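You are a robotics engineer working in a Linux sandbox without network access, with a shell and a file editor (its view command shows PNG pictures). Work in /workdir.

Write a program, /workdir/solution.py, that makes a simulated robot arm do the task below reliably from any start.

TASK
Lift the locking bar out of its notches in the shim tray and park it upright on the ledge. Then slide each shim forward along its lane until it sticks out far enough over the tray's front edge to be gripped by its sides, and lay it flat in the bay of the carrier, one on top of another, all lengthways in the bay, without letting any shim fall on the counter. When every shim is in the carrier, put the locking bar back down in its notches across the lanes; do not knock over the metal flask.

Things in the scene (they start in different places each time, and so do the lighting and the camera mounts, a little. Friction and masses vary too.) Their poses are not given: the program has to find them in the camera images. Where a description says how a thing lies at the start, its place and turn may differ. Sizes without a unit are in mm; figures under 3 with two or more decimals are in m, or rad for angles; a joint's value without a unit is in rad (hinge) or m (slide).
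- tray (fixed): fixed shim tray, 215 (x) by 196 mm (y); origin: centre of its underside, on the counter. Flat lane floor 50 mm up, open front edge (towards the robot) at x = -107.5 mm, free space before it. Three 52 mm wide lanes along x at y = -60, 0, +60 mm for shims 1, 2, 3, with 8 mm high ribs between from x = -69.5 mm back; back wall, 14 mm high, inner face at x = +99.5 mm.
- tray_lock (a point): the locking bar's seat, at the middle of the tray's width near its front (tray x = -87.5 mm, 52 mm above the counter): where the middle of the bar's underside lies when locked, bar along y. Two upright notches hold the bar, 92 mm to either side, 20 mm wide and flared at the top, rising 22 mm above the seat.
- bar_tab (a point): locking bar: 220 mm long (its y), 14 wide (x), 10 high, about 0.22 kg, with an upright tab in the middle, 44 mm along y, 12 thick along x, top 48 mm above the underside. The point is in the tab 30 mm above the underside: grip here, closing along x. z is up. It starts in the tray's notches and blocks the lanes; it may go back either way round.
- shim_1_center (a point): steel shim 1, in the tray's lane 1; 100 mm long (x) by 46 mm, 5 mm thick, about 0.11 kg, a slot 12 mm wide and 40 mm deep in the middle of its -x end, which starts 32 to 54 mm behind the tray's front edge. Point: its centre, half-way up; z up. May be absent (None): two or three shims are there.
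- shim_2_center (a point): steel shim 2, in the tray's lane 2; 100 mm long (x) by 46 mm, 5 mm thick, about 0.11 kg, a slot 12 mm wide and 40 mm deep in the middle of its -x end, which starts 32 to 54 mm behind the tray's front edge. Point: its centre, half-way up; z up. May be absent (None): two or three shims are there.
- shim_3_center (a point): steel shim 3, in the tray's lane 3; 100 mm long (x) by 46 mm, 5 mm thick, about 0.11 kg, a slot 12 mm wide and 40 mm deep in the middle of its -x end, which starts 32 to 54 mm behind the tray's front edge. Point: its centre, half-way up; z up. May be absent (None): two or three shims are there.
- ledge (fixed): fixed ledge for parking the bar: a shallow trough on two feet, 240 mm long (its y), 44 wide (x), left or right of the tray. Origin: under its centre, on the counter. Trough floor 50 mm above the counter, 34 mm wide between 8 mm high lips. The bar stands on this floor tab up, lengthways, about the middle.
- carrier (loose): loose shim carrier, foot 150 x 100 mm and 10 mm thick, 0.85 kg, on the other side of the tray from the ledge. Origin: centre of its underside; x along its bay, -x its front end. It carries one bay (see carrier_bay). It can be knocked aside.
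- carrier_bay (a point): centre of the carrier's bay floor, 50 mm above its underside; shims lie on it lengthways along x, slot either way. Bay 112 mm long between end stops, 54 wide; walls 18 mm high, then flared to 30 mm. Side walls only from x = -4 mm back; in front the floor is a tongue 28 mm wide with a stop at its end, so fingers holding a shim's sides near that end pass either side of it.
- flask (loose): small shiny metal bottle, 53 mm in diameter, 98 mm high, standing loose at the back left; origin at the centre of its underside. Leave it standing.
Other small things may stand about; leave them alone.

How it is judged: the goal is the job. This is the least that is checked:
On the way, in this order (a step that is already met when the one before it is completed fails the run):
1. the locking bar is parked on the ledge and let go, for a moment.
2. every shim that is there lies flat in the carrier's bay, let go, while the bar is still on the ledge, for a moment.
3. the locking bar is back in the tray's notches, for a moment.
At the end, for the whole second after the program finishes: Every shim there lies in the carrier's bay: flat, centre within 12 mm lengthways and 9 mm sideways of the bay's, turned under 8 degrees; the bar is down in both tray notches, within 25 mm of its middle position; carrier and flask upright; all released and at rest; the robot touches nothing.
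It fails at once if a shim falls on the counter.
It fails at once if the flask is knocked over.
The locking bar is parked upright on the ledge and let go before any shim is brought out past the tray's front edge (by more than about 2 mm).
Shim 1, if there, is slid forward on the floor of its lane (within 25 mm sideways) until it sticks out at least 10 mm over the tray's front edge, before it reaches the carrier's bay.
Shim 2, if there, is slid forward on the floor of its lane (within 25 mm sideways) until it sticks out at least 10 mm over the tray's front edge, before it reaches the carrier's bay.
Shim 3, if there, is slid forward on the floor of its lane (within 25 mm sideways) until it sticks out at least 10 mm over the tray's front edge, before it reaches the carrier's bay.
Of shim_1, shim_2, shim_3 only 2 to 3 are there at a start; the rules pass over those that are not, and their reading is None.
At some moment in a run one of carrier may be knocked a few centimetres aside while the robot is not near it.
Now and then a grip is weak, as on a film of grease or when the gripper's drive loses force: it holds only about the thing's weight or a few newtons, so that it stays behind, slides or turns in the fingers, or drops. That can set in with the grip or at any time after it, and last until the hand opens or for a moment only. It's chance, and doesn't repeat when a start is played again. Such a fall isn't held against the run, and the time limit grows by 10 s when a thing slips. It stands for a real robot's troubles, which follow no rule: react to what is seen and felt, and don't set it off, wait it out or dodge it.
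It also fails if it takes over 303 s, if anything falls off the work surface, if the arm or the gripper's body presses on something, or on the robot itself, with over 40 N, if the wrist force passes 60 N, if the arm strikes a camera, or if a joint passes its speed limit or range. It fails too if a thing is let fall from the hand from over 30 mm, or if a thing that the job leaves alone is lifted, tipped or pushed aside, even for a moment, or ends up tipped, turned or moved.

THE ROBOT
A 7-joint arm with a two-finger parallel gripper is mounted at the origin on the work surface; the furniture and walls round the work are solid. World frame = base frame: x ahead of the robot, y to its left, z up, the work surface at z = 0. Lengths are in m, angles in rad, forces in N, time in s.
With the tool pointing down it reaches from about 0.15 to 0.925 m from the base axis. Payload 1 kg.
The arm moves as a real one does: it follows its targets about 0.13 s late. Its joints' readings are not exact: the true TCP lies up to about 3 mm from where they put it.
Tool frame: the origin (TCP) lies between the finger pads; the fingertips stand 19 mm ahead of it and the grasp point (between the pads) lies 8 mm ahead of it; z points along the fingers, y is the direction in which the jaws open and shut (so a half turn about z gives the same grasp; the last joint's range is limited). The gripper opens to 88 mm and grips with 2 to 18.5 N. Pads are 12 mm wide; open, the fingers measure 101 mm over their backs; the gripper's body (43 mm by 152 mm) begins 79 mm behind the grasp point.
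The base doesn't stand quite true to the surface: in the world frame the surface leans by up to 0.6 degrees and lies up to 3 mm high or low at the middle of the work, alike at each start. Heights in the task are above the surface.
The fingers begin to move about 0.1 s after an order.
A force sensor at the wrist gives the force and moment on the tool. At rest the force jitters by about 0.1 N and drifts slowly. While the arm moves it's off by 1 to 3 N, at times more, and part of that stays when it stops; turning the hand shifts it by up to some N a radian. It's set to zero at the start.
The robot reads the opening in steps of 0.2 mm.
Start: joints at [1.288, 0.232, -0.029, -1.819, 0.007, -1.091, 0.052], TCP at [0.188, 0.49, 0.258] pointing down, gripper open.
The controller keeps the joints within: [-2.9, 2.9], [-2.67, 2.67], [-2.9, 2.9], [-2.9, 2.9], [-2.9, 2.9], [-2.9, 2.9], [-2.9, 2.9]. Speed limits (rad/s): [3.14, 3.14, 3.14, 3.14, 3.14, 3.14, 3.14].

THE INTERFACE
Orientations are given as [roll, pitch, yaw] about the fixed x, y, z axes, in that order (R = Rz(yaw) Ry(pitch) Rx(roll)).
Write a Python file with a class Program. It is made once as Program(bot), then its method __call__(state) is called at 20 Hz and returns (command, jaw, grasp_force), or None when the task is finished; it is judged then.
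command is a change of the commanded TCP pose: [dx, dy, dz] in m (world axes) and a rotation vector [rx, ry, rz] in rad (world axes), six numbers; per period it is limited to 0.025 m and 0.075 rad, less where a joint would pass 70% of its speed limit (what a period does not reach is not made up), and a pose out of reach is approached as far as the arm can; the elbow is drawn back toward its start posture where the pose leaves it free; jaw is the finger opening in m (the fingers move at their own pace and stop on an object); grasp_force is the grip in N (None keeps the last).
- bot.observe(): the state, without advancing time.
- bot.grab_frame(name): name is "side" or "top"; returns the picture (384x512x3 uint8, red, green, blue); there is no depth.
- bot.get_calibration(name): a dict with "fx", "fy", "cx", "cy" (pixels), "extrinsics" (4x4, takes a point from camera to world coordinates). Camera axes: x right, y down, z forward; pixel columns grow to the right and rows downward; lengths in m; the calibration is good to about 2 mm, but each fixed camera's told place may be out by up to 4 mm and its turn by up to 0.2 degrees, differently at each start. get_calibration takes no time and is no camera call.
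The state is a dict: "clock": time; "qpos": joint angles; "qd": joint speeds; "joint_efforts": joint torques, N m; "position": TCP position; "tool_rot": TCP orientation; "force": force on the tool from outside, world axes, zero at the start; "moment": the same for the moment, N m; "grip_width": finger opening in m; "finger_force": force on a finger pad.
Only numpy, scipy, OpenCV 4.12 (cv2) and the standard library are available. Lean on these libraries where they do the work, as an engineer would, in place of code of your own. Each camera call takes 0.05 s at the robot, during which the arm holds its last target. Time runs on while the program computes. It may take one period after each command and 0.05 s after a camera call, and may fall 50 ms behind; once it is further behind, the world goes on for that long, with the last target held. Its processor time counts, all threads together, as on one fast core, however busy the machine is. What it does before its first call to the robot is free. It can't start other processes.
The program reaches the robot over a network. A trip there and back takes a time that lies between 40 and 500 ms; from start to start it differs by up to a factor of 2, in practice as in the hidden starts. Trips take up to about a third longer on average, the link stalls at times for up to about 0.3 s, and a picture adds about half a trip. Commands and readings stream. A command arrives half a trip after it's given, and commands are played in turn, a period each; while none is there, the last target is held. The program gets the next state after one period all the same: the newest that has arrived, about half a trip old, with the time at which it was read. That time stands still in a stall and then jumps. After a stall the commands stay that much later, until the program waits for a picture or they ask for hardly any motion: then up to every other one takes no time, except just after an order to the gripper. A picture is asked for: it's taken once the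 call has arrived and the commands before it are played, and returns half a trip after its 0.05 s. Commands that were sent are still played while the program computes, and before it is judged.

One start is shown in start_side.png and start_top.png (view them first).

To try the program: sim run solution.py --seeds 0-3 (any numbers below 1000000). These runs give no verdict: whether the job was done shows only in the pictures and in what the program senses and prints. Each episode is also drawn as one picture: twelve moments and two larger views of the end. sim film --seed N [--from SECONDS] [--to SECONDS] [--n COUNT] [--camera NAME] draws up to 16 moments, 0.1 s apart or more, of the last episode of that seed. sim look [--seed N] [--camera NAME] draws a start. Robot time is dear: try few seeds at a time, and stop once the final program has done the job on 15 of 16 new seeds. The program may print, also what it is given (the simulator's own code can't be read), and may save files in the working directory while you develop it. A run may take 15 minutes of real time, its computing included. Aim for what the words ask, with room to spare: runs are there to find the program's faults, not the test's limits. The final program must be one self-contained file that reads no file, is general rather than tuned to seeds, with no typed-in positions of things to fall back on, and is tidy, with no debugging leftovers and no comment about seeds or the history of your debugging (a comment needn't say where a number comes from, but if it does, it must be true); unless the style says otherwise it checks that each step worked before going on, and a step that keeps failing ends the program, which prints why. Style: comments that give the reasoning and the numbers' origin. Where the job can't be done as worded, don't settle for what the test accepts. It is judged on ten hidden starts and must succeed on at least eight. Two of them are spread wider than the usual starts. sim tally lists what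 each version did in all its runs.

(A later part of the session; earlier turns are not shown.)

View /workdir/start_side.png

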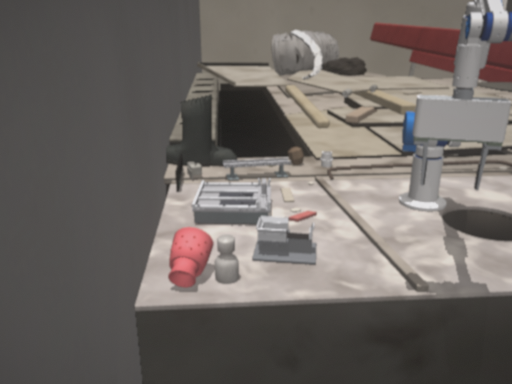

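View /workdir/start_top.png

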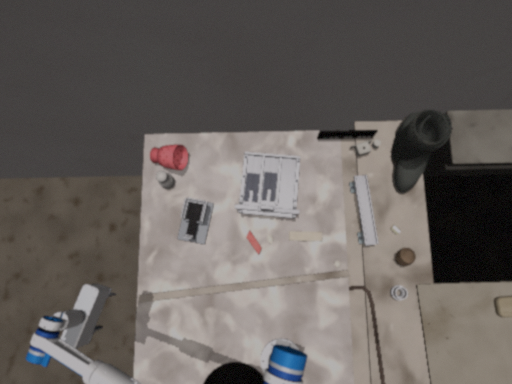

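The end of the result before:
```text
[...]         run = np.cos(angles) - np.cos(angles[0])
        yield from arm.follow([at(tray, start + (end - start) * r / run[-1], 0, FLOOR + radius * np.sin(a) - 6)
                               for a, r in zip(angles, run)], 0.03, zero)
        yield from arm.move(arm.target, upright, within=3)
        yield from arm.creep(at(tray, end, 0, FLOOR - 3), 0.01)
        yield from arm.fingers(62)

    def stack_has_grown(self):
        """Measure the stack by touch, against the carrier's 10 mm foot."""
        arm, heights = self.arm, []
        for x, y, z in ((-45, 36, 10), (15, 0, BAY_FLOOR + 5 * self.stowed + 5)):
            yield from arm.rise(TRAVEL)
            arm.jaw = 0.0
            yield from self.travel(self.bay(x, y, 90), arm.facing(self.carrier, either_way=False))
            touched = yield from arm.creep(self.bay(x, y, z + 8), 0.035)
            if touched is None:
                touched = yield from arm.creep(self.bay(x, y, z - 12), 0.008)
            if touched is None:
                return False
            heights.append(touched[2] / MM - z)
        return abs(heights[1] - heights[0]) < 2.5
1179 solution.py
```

```bash
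cd /workdir && cat src/*.py > solution.py && cat src/c_job.py
```

```bash
cd /workdir && cat src/a_vision.py
```

```bash
cd /workdir && cat src/b_arm.py; sim tally | tail -30
```

```text


# ------------------------------------------------------------------------------------ job

TRAVEL = 0.125      # m: fingertip height that clears the flask (98 mm) and all that is lower
HOVER = 0.165       # m: a shim hanging straight down (71 mm) still clears the carrier (80 mm)
LOOKOUT = np.array([0.25, 0.0, 0.17])   # the arm here hides nothing from either camera
BAR_GRIP = 17       # fingertips above the bar's underside; puts the grasp point at 28 mm
TAB_TOP = 48
OVERHANG = 41       # the slot puts a shim's centre of mass 53.5 mm from that end: 12 mm to spare
SHIM_GRIP = -21     # along the shim: pads 6 mm clear of the tray's edge, 11 mm of the bay's walls
SHIM_DEPTH = 3.5    # fingertips below the shim; deeper, they would hold it high off the stack
BAY_FLOOR = 50
TRIES = 5


class Program:
    def __init__(self, bot):
        self.finders = make_finders()
        self.bot, self.arm = bot, None
        self.cameras = {name: Camera(bot.get_calibration(name)) for name in ("top", "side")}
        self.tray = self.ledge = self.carrier = None    # poses, in the arm's own readings
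        self.bay_error = np.zeros(3)    # where the carrier is felt less where it is seen
        self.bad_grips = []         # points at which a fallen shim could not be gripped
        self.alarms = 0             # times the present shim has looked crooked in the fingers
        self.waiting = []           # poses of the shims not yet begun
        self.stowed = 0             # shims in the bay
        self.shades = None          # a lit shim's brightness in the top and the side view
        self.views = None           # the latest top and side view with the arm out of the way
        self.backdrops = []         # how they look without the thing being handled
        self.job = self.run()

    def __call__(self, state):
        if self.arm is None:
            self.arm = Arm(state)
        arm = self.arm
        arm.states.append(state)
        try:
            if arm.held_width is not None and arm.width < arm.held_width - 4:
                arm.held_width = None
                command = self.job.throw(Dropped())
            else:
                command = next(self.job)
        except StopIteration:
            return None
        return command, arm.jaw, arm.grip

    def say(self, text):
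        print(f"{self.arm.state['clock']:5.1f} s: {text}")

    def run(self):
        try:
            bar = yield from self.survey()
            bar = yield from self.move_bar(bar, pose_at(self.ledge, 0, 0, 50), "on the ledge", 6)
            while self.waiting:
                yield from self.stow_shim(self.waiting.pop(0))
            yield from self.move_bar(bar, pose_at(self.tray, *SEAT), "in its notches", 2.5)
            self.say("done")
        except Failure as reason:
            self.say(f"stopped: {reason}")
        self.arm.held_width = None
        yield from self.arm.rise(TRAVEL + 0.02, within=2)

    # ---- looking

    def view(self, name):
        return View(self.cameras[name], self.bot.grab_frame(name))

    def travel(self, target, bearing, height=TRAVEL, speed=0.25, within=1.5):
        """Up, across and, if the target is lower, down to it."""
        yield from self.arm.rise(height)
        above = np.r_[target[:2], max(target[2], height)]
        if above[2] > target[2] + MM:
            yield from self.arm.move(above, bearing, speed, within=4)
        yield from self.arm.move(target, bearing, speed, within=within)

    def look(self, height=TRAVEL):
        """Withdraw, take both pictures and find the carrier anew."""
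        yield from self.travel(LOOKOUT, np.zeros(3), height, within=5)
        self.views = [self.view("top"), self.view("side")]
        self.find_carrier()

    def find_carrier(self):
        guesses = self.finders["carrier"].search(Finder.plan(self.views[0], 0.053).mean(2), 2)
        if self.carrier is not None:
            guesses.append((guesses[0][0], *self.carrier[[0, 1, 3]]))
        carrier, likeness = best_fit(CARRIERS[self.stowed], self.views, guesses, self.tray[2])
        if likeness < 0.45:     # the carrier scores about 0.75, other things up to 0.4
            raise Failure("the carrier cannot be seen")
        if self.carrier is not None and np.linalg.norm(carrier[:2] - self.carrier[:2]) > 8 * MM:
            self.say("the carrier has been moved")
            for pose in (self.carrier, carrier):
                self.backdrops = [View(view.camera, backdrop).without(CARRIERS[0], pose)
                                  for view, backdrop in zip(self.views, self.backdrops)]
        self.carrier = carrier

    def counter(self, points):
        return np.full(len(points), self.tray[2])

    def ground(self, points):
        """Height of whatever a thing could lie on."""
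        things = [(TRAY, self.tray), (LEDGE, self.ledge), (CARRIERS[self.stowed], self.carrier)]
        things += [(SHIM, shim) for shim in self.waiting]
        return np.max([self.counter(points)] + [model.heights(pose, points) for model, pose in things], 0)

    def find_fallen(self, finder, shapes, lighter_than=np.inf):
        """Search what has come into the top view for a fallen thing, in any of its `shapes`
        (model, turn), lying on the counter or propped low or high on what stands there.
        Returns (gain, pose, model) for every such way, best first."""
        views = [View(view.camera, view.image, np.where(np.isnan(backdrop), view.image, backdrop))
                 for view, backdrop in zip(self.views, self.backdrops)]
        top = views[0].camera
        now, before = (Finder.plan(View(top, image), 0.03) for image in (views[0].image, views[0].backdrop))
        clear_of_arm = np.hypot(*np.meshgrid(Finder.XS, Finder.YS)) > LOOKOUT[0] + 0.06
        change = difference(now, before) * clear_of_arm * (now.mean(2) < lighter_than)
        found = []
        for _, x, y, yaw in self.finders[finder].search(change, 3, noise=0.2):
            for model, turn in shapes:
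                for ground, z in ((self.counter, 0), (self.ground, 20), (self.ground, 65)):
                    guess = along_ray(top, np.array([x, y, 0.03, yaw + turn]), z * MM)
                    found.append((*fit_fallen(model, views, guess, ground), model))
        return sorted(found, key=lambda f: -f[0])

    # ---- the scene at the start

    def survey(self):
        """Find everything, in the arm's own readings. Returns the bar's pose."""
        # The arm's shadow may lie across the tray. Keeping each pixel's brightest value over
        # pictures with the arm in different places takes it out.
        top, side = self.view("top"), self.view("side")
        for aside in (0.0, -0.25):
            yield from self.travel(LOOKOUT + [0.2 * aside, aside, 0], np.array([2 * aside, 0, 0]), within=5)
            self.views = [self.view("top"), self.view("side")]
            top.image, side.image = (np.maximum(a.image, b.image) for a, b in zip((top, side), self.views))
            likeness, by_top, by_side, shims = find_tray(self.finders["tray"], top, side)
            if likeness > 0.79:     # in even light the tray scores about 0.85; a lane off, 0.65
                break
        if likeness < 0.55:
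            raise Failure("the tray and its shims cannot be seen")
        self.tray = tray = yield from self.feel_tray(np.r_[(by_top[0] + by_side[0]) / 2, by_top[1], 0, by_top[3]])
        top.camera.eye += tray[:3] - by_top[:3]
        side.camera.eye += tray[:3] - by_side[:3]

        # The middle shim goes first, which frees the lane with most room for laying a shim back.
        self.waiting = [pose_at(tray, shims[lane], lane, FLOOR + 2.5) for lane in sorted(shims, key=abs)]
        self.shades = [max(shim_shade(view, shim) for shim in self.waiting) for view in (top, side)]
        self.find_carrier()

        # The ledge is bluer than the counter, and stands on the side away from the carrier.
        plan = Finder.plan(top, 0.053)
        carrier_side = np.sign(local(tray, self.carrier)[1])
        guesses = [g for g in self.finders["ledge"].search(plan[..., 2] - plan[..., 0], 6, noise=1.5)
                   if local(tray, np.array([g[1], g[2], 0]))[1] * carrier_side < -120][:3]
        self.ledge, likeness = best_fit(LEDGE, [top, side], guesses, tray[2]) if guesses else (None, 0)
        if likeness < 0.4:
            raise Failure("the ledge cannot be seen")
        self.ledge[2] = tray[2]     # the counter's lean is less than the error of its seen height
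        self.say(f"found the tray with {len(shims)} shims, the carrier and the ledge")
        yield from self.feel_carrier()
        return pose_at(tray, SEAT[0], by_top[6] / MM, SEAT[2])

    def feel_tray(self, tray):
        """Correct the tray's seen pose, which may be 10 mm out, by touching its floor, its back
        wall and a rib, all in the bare part behind the shims."""
        arm = self.arm
        arm.jaw = 0.0
        yield from self.travel(at(tray, 73, 0, FLOOR + 9), arm.facing(tray, either_way=False))
        floor = yield from arm.creep(at(tray, 73, 0, FLOOR - 12), 0.008)
        if floor is None:
            raise Failure("the tray's floor is not where it was seen")
        tray[2] = floor[2] - FLOOR * MM
        yield from arm.move(at(tray, 80, 0, FLOOR + 4))
        wall = yield from arm.creep(at(tray, 108, 0, FLOOR + 4), 0.012)
        if wall is None:
            raise Failure("the tray's back wall is not where it was seen")
        tray = pose_at(tray, local(tray, wall)[0] + PAD - 99.5, 0, 0)
        yield from arm.move(at(tray, 75, 0, FLOOR + 20), within=5)
        for _ in range(3):
            # The arm gives way sideways, so pinching the 8 mm rib draws the hand onto its middle.
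            yield from arm.fingers(44)
            yield from arm.move(at(tray, 75, 30, FLOOR + 20), within=3)
            yield from arm.creep(at(tray, 75, 30, FLOOR + 3), 0.025)
            yield from arm.fingers(0, 12)
            yield from arm.wait(0.15)
            pinched, rib = abs(arm.width - 8) < 1, arm.tip
            yield from arm.fingers(40)
            if pinched:
                return pose_at(tray, 0, local(tray, rib)[1] - 30, 0)
        raise Failure("the tray's rib is not where it was seen")

    def feel_carrier(self):
        """Camera and arm agree at the tray, but at the carrier they can differ by 5 mm, and a shim
        has 4 mm of play. Close the fingers slowly about the 28 mm tongue until one touches it,
        too lightly to shift the carrier."""
        arm = self.arm
        for _ in range(3):
            arm.jaw = 50 * MM
            yield from self.go_over_carrier(-32, TRAVEL)
            yield from arm.move(self.bay(-32, 0, 90), within=3)
            if (yield from arm.creep(self.bay(-32, 0, 36), 0.035)) is None:
                yield from arm.wait(0.3)
                zero, across = arm.state["moment"], attitude(self.carrier)[:, 1]
                while arm.state["finger_force"] < 0.4 and arm.jaw > 24 * MM:
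                    arm.jaw -= 0.5 * MM
                    yield np.zeros(6)
                # A sideways push on the fingertips shows most clearly in the moment at the wrist.
                pushed = np.sign(np.cross(-UP, across) @ (arm.state["moment"] - zero))
                error = local(self.carrier, arm.tip)[1] + pushed * (arm.width - 28) / 2
                touched = arm.state["finger_force"] >= 0.4
                yield from arm.fingers(50)
                if touched:
                    self.bay_error = across * error * MM
                    return
            yield from self.look()
        raise Failure("the carrier is not where it was seen")

    def go_over_carrier(self, x, height):
        """Bring the hand over the carrier at this x. It may have been knocked since the last look,
        and from under the hand only the side camera sees it. Returns that camera's view."""
        for looked_again in (False, True):
            over = np.r_[self.bay(x, 0, 0)[:2], height]
            yield from self.travel(over, self.arm.facing(self.carrier, either_way=False), height)
            side = self.view("side")
            seen, likeness = fit(CARRIERS[self.stowed], [side], self.carrier)
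            if looked_again or likeness > 0.5 and np.linalg.norm(seen[:2] - self.carrier[:2]) < 6 * MM:
                return side
            yield from self.look(height)
            self.backdrops = [view.image for view in self.views]

    def bay(self, *xyz):
        """A point of the carrier, as the arm must aim at it."""
        return at(self.carrier, *xyz) + self.bay_error

    # ---- the bar

    def move_bar(self, bar, goal, where, tolerance):
        """Stand the bar at `goal`, its height right to `tolerance` mm. Returns its pose there."""
        arm = self.arm
        self.backdrops = [view.without(BAR, bar) for view in self.views]
        for _ in range(TRIES):
            try:
                yield from self.carry_bar(bar, goal)
            except Dropped:
                self.say("the bar slipped out of the fingers")
            # Let go over its goal or its old place, the bar is most likely standing just there.
            near = [p for p in (goal, bar) if np.linalg.norm(arm.tip[:2] - p[:2]) < 12 * MM]
            height = (yield from self.feel_tab(near[0])) if near else None
            if height is not None and near[0] is goal and abs(height) < tolerance:
                self.say(f"the bar is {where}")
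                return pose_at(goal, 0, 0, height)
            if height is not None:
                bar = pose_at(near[0], 0, 0, height)
            else:
                bar = yield from self.recover_bar()
        raise Failure(f"the bar could not be put {where}")

    def carry_bar(self, bar, goal):
        """One try, which ends with the bar let go: at its goal, or where it was if the grip failed."""
        arm = self.arm
        yield from arm.rise(TRAVEL)
        arm.jaw = 32 * MM
        yield from self.travel(at(bar, 0, 0, TAB_TOP + 12), arm.facing(bar, quarter=True))
        blocked = yield from arm.creep(at(bar, 0, 0, BAR_GRIP), 0.035)
        empty = yield from arm.feel()
        if blocked is not None or not (yield from arm.grasp(12)):
            self.say("the fingers missed the bar's tab")
            return (yield from arm.fingers(32))
        yield from arm.move(arm.target + 12 * UP, speed=0.03)
        if (empty - (yield from arm.feel()))[2] < 1.1:      # half the bar's weight
            self.say("the bar stayed behind")
            yield from arm.creep(arm.target - 12 * UP, 0.015, 4)
            return (yield from arm.fingers(32))
        # Low and slow, so that a bar that does fall has a fair chance of staying upright.
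        yield from self.travel(at(goal, 0, 0, 72), arm.facing(goal, quarter=True), goal[2] + 0.072, speed=0.15)
        # It may have slid down in the fingers, so the whole way down is felt. The final 5 N take
        # its weight and level it, if it has tilted.
        loaded = yield from arm.feel()
        yield from arm.creep(at(goal, 0, 0, BAR_GRIP + 7), 0.03, 4, loaded)
        yield from arm.creep(at(goal, 0, 0, BAR_GRIP - 12), 0.008, 5, loaded)
        yield from arm.fingers(32)

    def feel_tab(self, place):
        """Touch the tab's top: how far (mm) above `place` the bar stands, or None if no tab is there."""
        arm = self.arm
        yield from arm.rise(at(place, 0, 0, TAB_TOP + 26)[2], within=3)
        yield from arm.fingers(0)
        yield from arm.move(at(place, 0, 0, TAB_TOP + 26))
        zero = yield from arm.feel()
        top = yield from arm.creep(at(place, 0, 0, TAB_TOP + 5), 0.02, zero=zero)
        if top is None:
            top = yield from arm.creep(at(place, 0, 0, TAB_TOP - 9), 0.008, zero=zero)
        yield from arm.move(at(place, 0, 0, TAB_TOP + 26), within=10)
        return None if top is None else local(place, top)[2] - TAB_TOP

    def recover_bar(self):
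        """Find the bar wherever it has fallen, and stand it up if need be. Returns its pose."""
        for _ in range(3):
            yield from self.look()
            gain, pose, model = self.find_fallen("bar", [(BAR, 0), (FALLEN_BAR, 0), (FALLEN_BAR, np.pi)])[0]
            if gain < 100:      # it covers about 300 pixels of the top view alone
                raise Failure("the bar cannot be seen")
            if tilt(pose) > 25:
                raise Failure("the bar has come to lean too steeply to be gripped")
            if model is BAR:
                self.say("found the bar standing")
                return pose
            self.say("found the bar on its side")
            yield from self.right_bar(pose)
        raise Failure("the bar could not be stood up")

    def right_bar(self, fallen):
        """Pinch the tab's two edges lightly near its top and raise it: the bar swings in the fingers
        to hang nearly upright, and falls onto its base when set down within 26 degrees of that."""
        arm = self.arm
        yield from arm.rise(TRAVEL)
        arm.jaw = 66 * MM
        yield from self.travel(at(fallen, 39, 0, 30), arm.facing(fallen))
        zero = yield from arm.feel()
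        if (yield from arm.creep(at(fallen, 39, 0, -4), 0.012, zero=zero)) is not None:
            yield from arm.move(arm.target + UP)
        yield from arm.fingers(0, 2.5)
        angles = np.radians(np.arange(10, 91, 10))
        start = local(fallen, arm.target)
        arc = [at(fallen, 39 * np.cos(a), 0, start[2] + 42 * np.sin(a)) for a in angles]
        yield from arm.follow(arc, 0.03, zero)
        yield from arm.wait(0.5)
        yield from arm.creep(arm.target - 20 * UP, 0.008, 1.5)
        yield from arm.fingers(66, 2.5)
        arm.grip = FIRM

    # ---- the shims

    def stow_shim(self, shim):
        """Do what the shim's present place calls for, look, and repeat until it is in the bay."""
        self.alarms, self.bad_grips = 0, []
        self.backdrops = [view.without(SHIM, shim) for view in self.views]
        for _ in range(2 * TRIES):
            lane, pushed, seated = self.lane_of(shim), None, False
            if lane is not None:    # what it now hides is known from when it lay elsewhere
                fresh = [view.without(SHIM, shim) for view in self.views]
                self.backdrops = [np.where(np.isnan(new), old, new) for new, old in zip(fresh, self.backdrops)]
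            if lane is not None and local(self.tray, shim)[0] > FRONT - OVERHANG + 53:
                pushed = yield from self.push_shim(shim, lane)
            else:
                try:
                    seated = yield from self.carry_shim(shim)
                except Dropped:
                    self.say("the shim slipped out of the fingers")
            rim = self.rim_shades()
            yield from self.look()
            if seated and np.sum(self.rim_shades() < 0.6 * rim) < 3:
                break
            shim = self.find_shim(shim if pushed is None else pushed)
            if pushed is not None and shim is not None and np.linalg.norm(shim[:2] - pushed[:2]) < 8 * MM:
                # The push worked, and tells where the shim is lengthways better than the camera can.
                shim[:3] = at(shim, local(shim, pushed)[0], 0, 0)
            # In the bay a shim is dark on dark, or hidden on top of another: that takes feel.
            if shim is None or np.linalg.norm(local(self.carrier, shim)[:2]) < 20:
                if (yield from self.stack_has_grown()):
                    break
                yield from self.look()
                shim = self.find_shim(shim)
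            if shim is None:
                raise Failure("a shim is neither in the bay nor to be seen")
            if tilt(shim) > 45:
                raise Failure("a shim has come to lean too steeply to be gripped")
        else:
            raise Failure("a shim could not be put in the bay")
        self.stowed += 1
        self.say(f"{self.stowed} in the bay")

    def rim_shades(self):
        """Brightness along the tops of the bay's pale walls; a shim caught on one darkens it."""
        rim = [(x, 35 * s) for x in range(4, 60, 8) for s in (-1, 1)]
        rim += [(64 * s, y) for y in (-8, -4, 0, 4, 8) for s in (-1, 1)]
        return self.views[0].sample(np.array([[at(self.carrier, x, y, 80) for x, y in rim]])).mean(2)

    def lane_of(self, shim):
        """The y of the lane in which the shim lies flat, or None."""
        x, y, z = local(self.tray, shim)
        lane = min(LANES, key=lambda centre: abs(centre - y))
        square = abs(wrap(shim[3] - self.tray[3], np.pi)) < 0.15
        return lane if square and abs(y - lane) < 8 and abs(z - FLOOR - 2.5) < 3 and x < 34 else None

    def find_shim(self, expected):
        """The pose of the shim being handled, or None: in its lane, or wherever it has fallen."""
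        top = self.views[0]

        def plausible(pose, lightest):
            known = any(np.linalg.norm(pose[:2] - other[:2]) < 10 * MM for other in self.waiting)
            return not known and 0.5 < shim_shade(top, pose) / self.shades[0] < lightest

        if expected is not None and self.lane_of(expected) is not None:
            starts = [np.r_[at(self.tray, *local(self.tray, expected) + [back, 0, 0]), expected[3] + turn]
                      for back in (0, 15, 30, 45) for turn in (0, np.pi)]
            fits = [fit(SHIM, [top], start) for start in starts]
            pose, likeness = max(fits, key=lambda f: f[1])
            if likeness > 0.55 and plausible(pose, 1.45):       # in a lane it scores 0.7 or more
                return pose
        found = self.find_fallen("shim", [(SHIM, 0), (SHIM, np.pi)], 1.4 * self.shades[0])
        # A shim covers about 350 pixels of the top view alone. Whether it leans or lies flat is
        # hard to see, so a pose in which the fingers have already missed it counts for less.
        found = [(gain * 0.8 ** sum((abs(local(pose, bad)) < [50, 10, 4]).all() for bad in self.bad_grips), pose)
                 for gain, pose, _ in found if gain > 100 and plausible(pose, 1.3)]
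        return max(found, key=lambda f: f[0])[1] if found else None

    def push_shim(self, shim, lane):
        """Push from behind, with the fingers apart to keep the shim square and their tips just
        clear of the floor. Returns where it should then be, or None if they could not get behind it."""
        arm, tray = self.arm, self.tray
        behind, end = local(tray, shim)[0] + 50 + PAD + 8, FRONT - OVERHANG + 100 + PAD
        yield from arm.rise(TRAVEL)
        arm.jaw = 16 * MM
        yield from self.travel(at(tray, behind, lane, FLOOR + 16), arm.facing(tray, either_way=False))
        if (yield from arm.creep(at(tray, behind, lane, FLOOR + 1.8), 0.015)) is not None:
            return None
        yield from arm.move(at(tray, end, lane, FLOOR + 1.8), speed=0.045, within=1)
        yield from arm.move(at(tray, end + 4, lane, FLOOR + 10), within=None)
        return np.r_[at(tray, end - PAD - 50, lane, FLOOR + 2.5), shim[3]]

    def choose_grip(self, shim):
        """(the shim's pose turned so that the end to grip is at -x, the x to grip it at). The wrist
        must reach it; then come room for the fingers, not having missed there before, a grip
        near the middle, and little twist of the wrist."""
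        def merit(choice):
            pose, grip = choice
            beside = np.array([at(pose, grip + x, y * s, -2.5)
                               for x in (-PAD - 2, 0, PAD + 2) for y in (26, 32, 38) for s in (-1, 1)])
            room = (beside[:, 2] - self.ground(beside)).min() / MM
            tried = sum(np.linalg.norm(at(pose, grip, 0, 0) - bad) < 15 * MM for bad in self.bad_grips)
            twist = abs(wrap(pose[3] - np.arctan2(pose[1], pose[0])))
            return twist < WRIST_ROOM, min(room, -1) + grip / 20 - 10 * tried - twist / 20
        turned = np.r_[shim[:3], Rotation.from_matrix(attitude(shim) * [-1, -1, 1]).as_euler("ZYX")]
        return max([(pose, grip) for pose in (shim, turned) for grip in (SHIM_GRIP, -32, -43)], key=merit)

    def held_level(self, side, grip, slack):
        """Whether the held shim looks level. Glare could make it look wrong every time, so after
        two alarms about one shim this is left to feel."""
        pivot = self.arm.tip + (SHIM_DEPTH + 2.5) * UP
        if self.alarms >= 2 or seen_level(side, pivot, self.arm.bearing[0], 50 - grip, self.shades[1], slack):
            return True
        self.alarms += 1
        return False

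    def carry_shim(self, shim):
        """One try, which ends with the shim let go. True if it was felt to seat in the bay, having
        been gripped flat in a lane: one picked up elsewhere may be held askew."""
        arm, in_lane = self.arm, self.lane_of(shim) is not None
        shim, grip = (shim, SHIM_GRIP) if in_lane else self.choose_grip(shim)
        if in_lane:
            shim = np.r_[shim[:3], self.tray[3] + wrap(shim[3] - self.tray[3], np.pi)]
        yield from arm.rise(TRAVEL)
        arm.jaw = 64 * MM
        above = at(shim, grip, 0, max(90 - shim[2] / MM, 25))
        yield from self.travel(above, arm.facing(shim, either_way=False))
        zero = yield from arm.feel()
        touched = yield from arm.creep(at(shim, grip, 0, 6), 0.035, zero=zero)
        if touched is None:
            touched = yield from arm.creep(at(shim, grip, 0, -2.5 - SHIM_DEPTH), 0.012, zero=zero)
        if touched is not None:
            yield from arm.move(arm.target + 0.7 * UP)
        # The fingertips may touch what the shim lies on, but not something well above it.
        blocked = touched is not None and local(shim, touched)[2] > 6
        empty, start = (yield from arm.feel()), arm.target
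        if blocked or not (yield from arm.grasp(46)):
            self.say("the fingers missed the shim")
            self.bad_grips.append(at(shim, grip, 0, 0))
            yield from arm.fingers(64)
            return False
        yield from arm.move(start + 28 * UP, speed=0.04)
        weight = (empty - (yield from arm.feel()))[2]       # about 1.1 N
        if weight < 0.5 or in_lane and not self.held_level(self.view("side"), grip, 8):
            self.say("the shim did not come up level: putting it down for a new grip")
            yield from arm.creep(start, 0.02, 5)
            yield from arm.fingers(64)
            return False
        side = yield from self.go_over_carrier(grip, HOVER)
        if self.held_level(side, grip, 20) and (yield from self.lower_into_bay(grip)):
            yield from arm.fingers(62)
            return in_lane
        self.say("the shim has turned in the fingers or will not seat: laying it back on the tray")
        yield from self.lay_back(grip)
        return False

    def lower_into_bay(self, grip):
        """Feel the way down; true if the shim comes to lie on the stack. One that droops a little
        touches early and is pressed level; one that touches more than 40 mm up hangs too steeply."""
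        arm, level = self.arm, BAY_FLOOR + 5 * self.stowed
        loaded = yield from arm.feel()
        early = yield from arm.creep(self.bay(grip, 0, level + 8), 0.04, 2, loaded)
        if early is not None and local(self.carrier, early)[2] > level + 40:
            return False
        seat = yield from arm.creep(self.bay(grip, 0, level - 12), 0.009, 5, loaded)
        # The fingertips may land on the shim below, and the carrier's height is good to 3 mm.
        return seat is not None and local(self.carrier, seat)[2] < level + 6

    def lay_back(self, grip):
        """Lay a hanging shim flat in the emptied middle lane: set its low end down, then bring the
        hand down in an arc about that end, to finish in front of the ribs. The shim may have
        swung past the vertical, where it would jam or turn over, so the hand first leans back by
        30 degrees; and the arc is a fifth longer than the shim needs, to keep its end dragging."""
        arm, tray = self.arm, self.tray
        length, end = 50 - grip, SEAT[0]
        start, upright = end + 1.2 * length, arm.facing(tray, either_way=False)
        yield from self.travel(np.r_[at(tray, start, 0, 0)[:2], HOVER], upright, HOVER, within=4)
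        yield from arm.move(arm.target, arm.facing(np.r_[tray, np.radians(-30)], either_way=False))
        zero = yield from arm.feel()
        yield from arm.creep(at(tray, start, 0, FLOOR + 16), 0.025, 1.8, zero)
        height = max(local(tray, arm.target)[2] - FLOOR, 16) + 6        # of the pivot between the pads
        radius = max(length, height)
        angles = np.linspace(np.arcsin(height / radius), np.arcsin(20 / radius), 12)
        run = np.cos(angles) - np.cos(angles[0])
        yield from arm.follow([at(tray, start + (end - start) * r / run[-1], 0, FLOOR + radius * np.sin(a) - 6)
                               for a, r in zip(angles, run)], 0.03, zero)
        yield from arm.move(arm.target, upright, within=3)
        yield from arm.creep(at(tray, end, 0, FLOOR - 3), 0.01)
        yield from arm.fingers(62)

    def stack_has_grown(self):
        """Measure the stack by touch, against the carrier's 10 mm foot."""
        arm, heights = self.arm, []
        for x, y, z in ((-45, 36, 10), (15, 0, BAY_FLOOR + 5 * self.stowed + 5)):
            yield from arm.rise(TRAVEL)
            arm.jaw = 0.0
            yield from self.travel(self.bay(x, y, 90), arm.facing(self.carrier, either_way=False))
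            touched = yield from arm.creep(self.bay(x, y, z + 8), 0.035)
            if touched is None:
                touched = yield from arm.creep(self.bay(x, y, z - 12), 0.008)
            if touched is None:
                return False
            heights.append(touched[2] / MM - z)
        return abs(heights[1] - heights[0]) < 2.5
```

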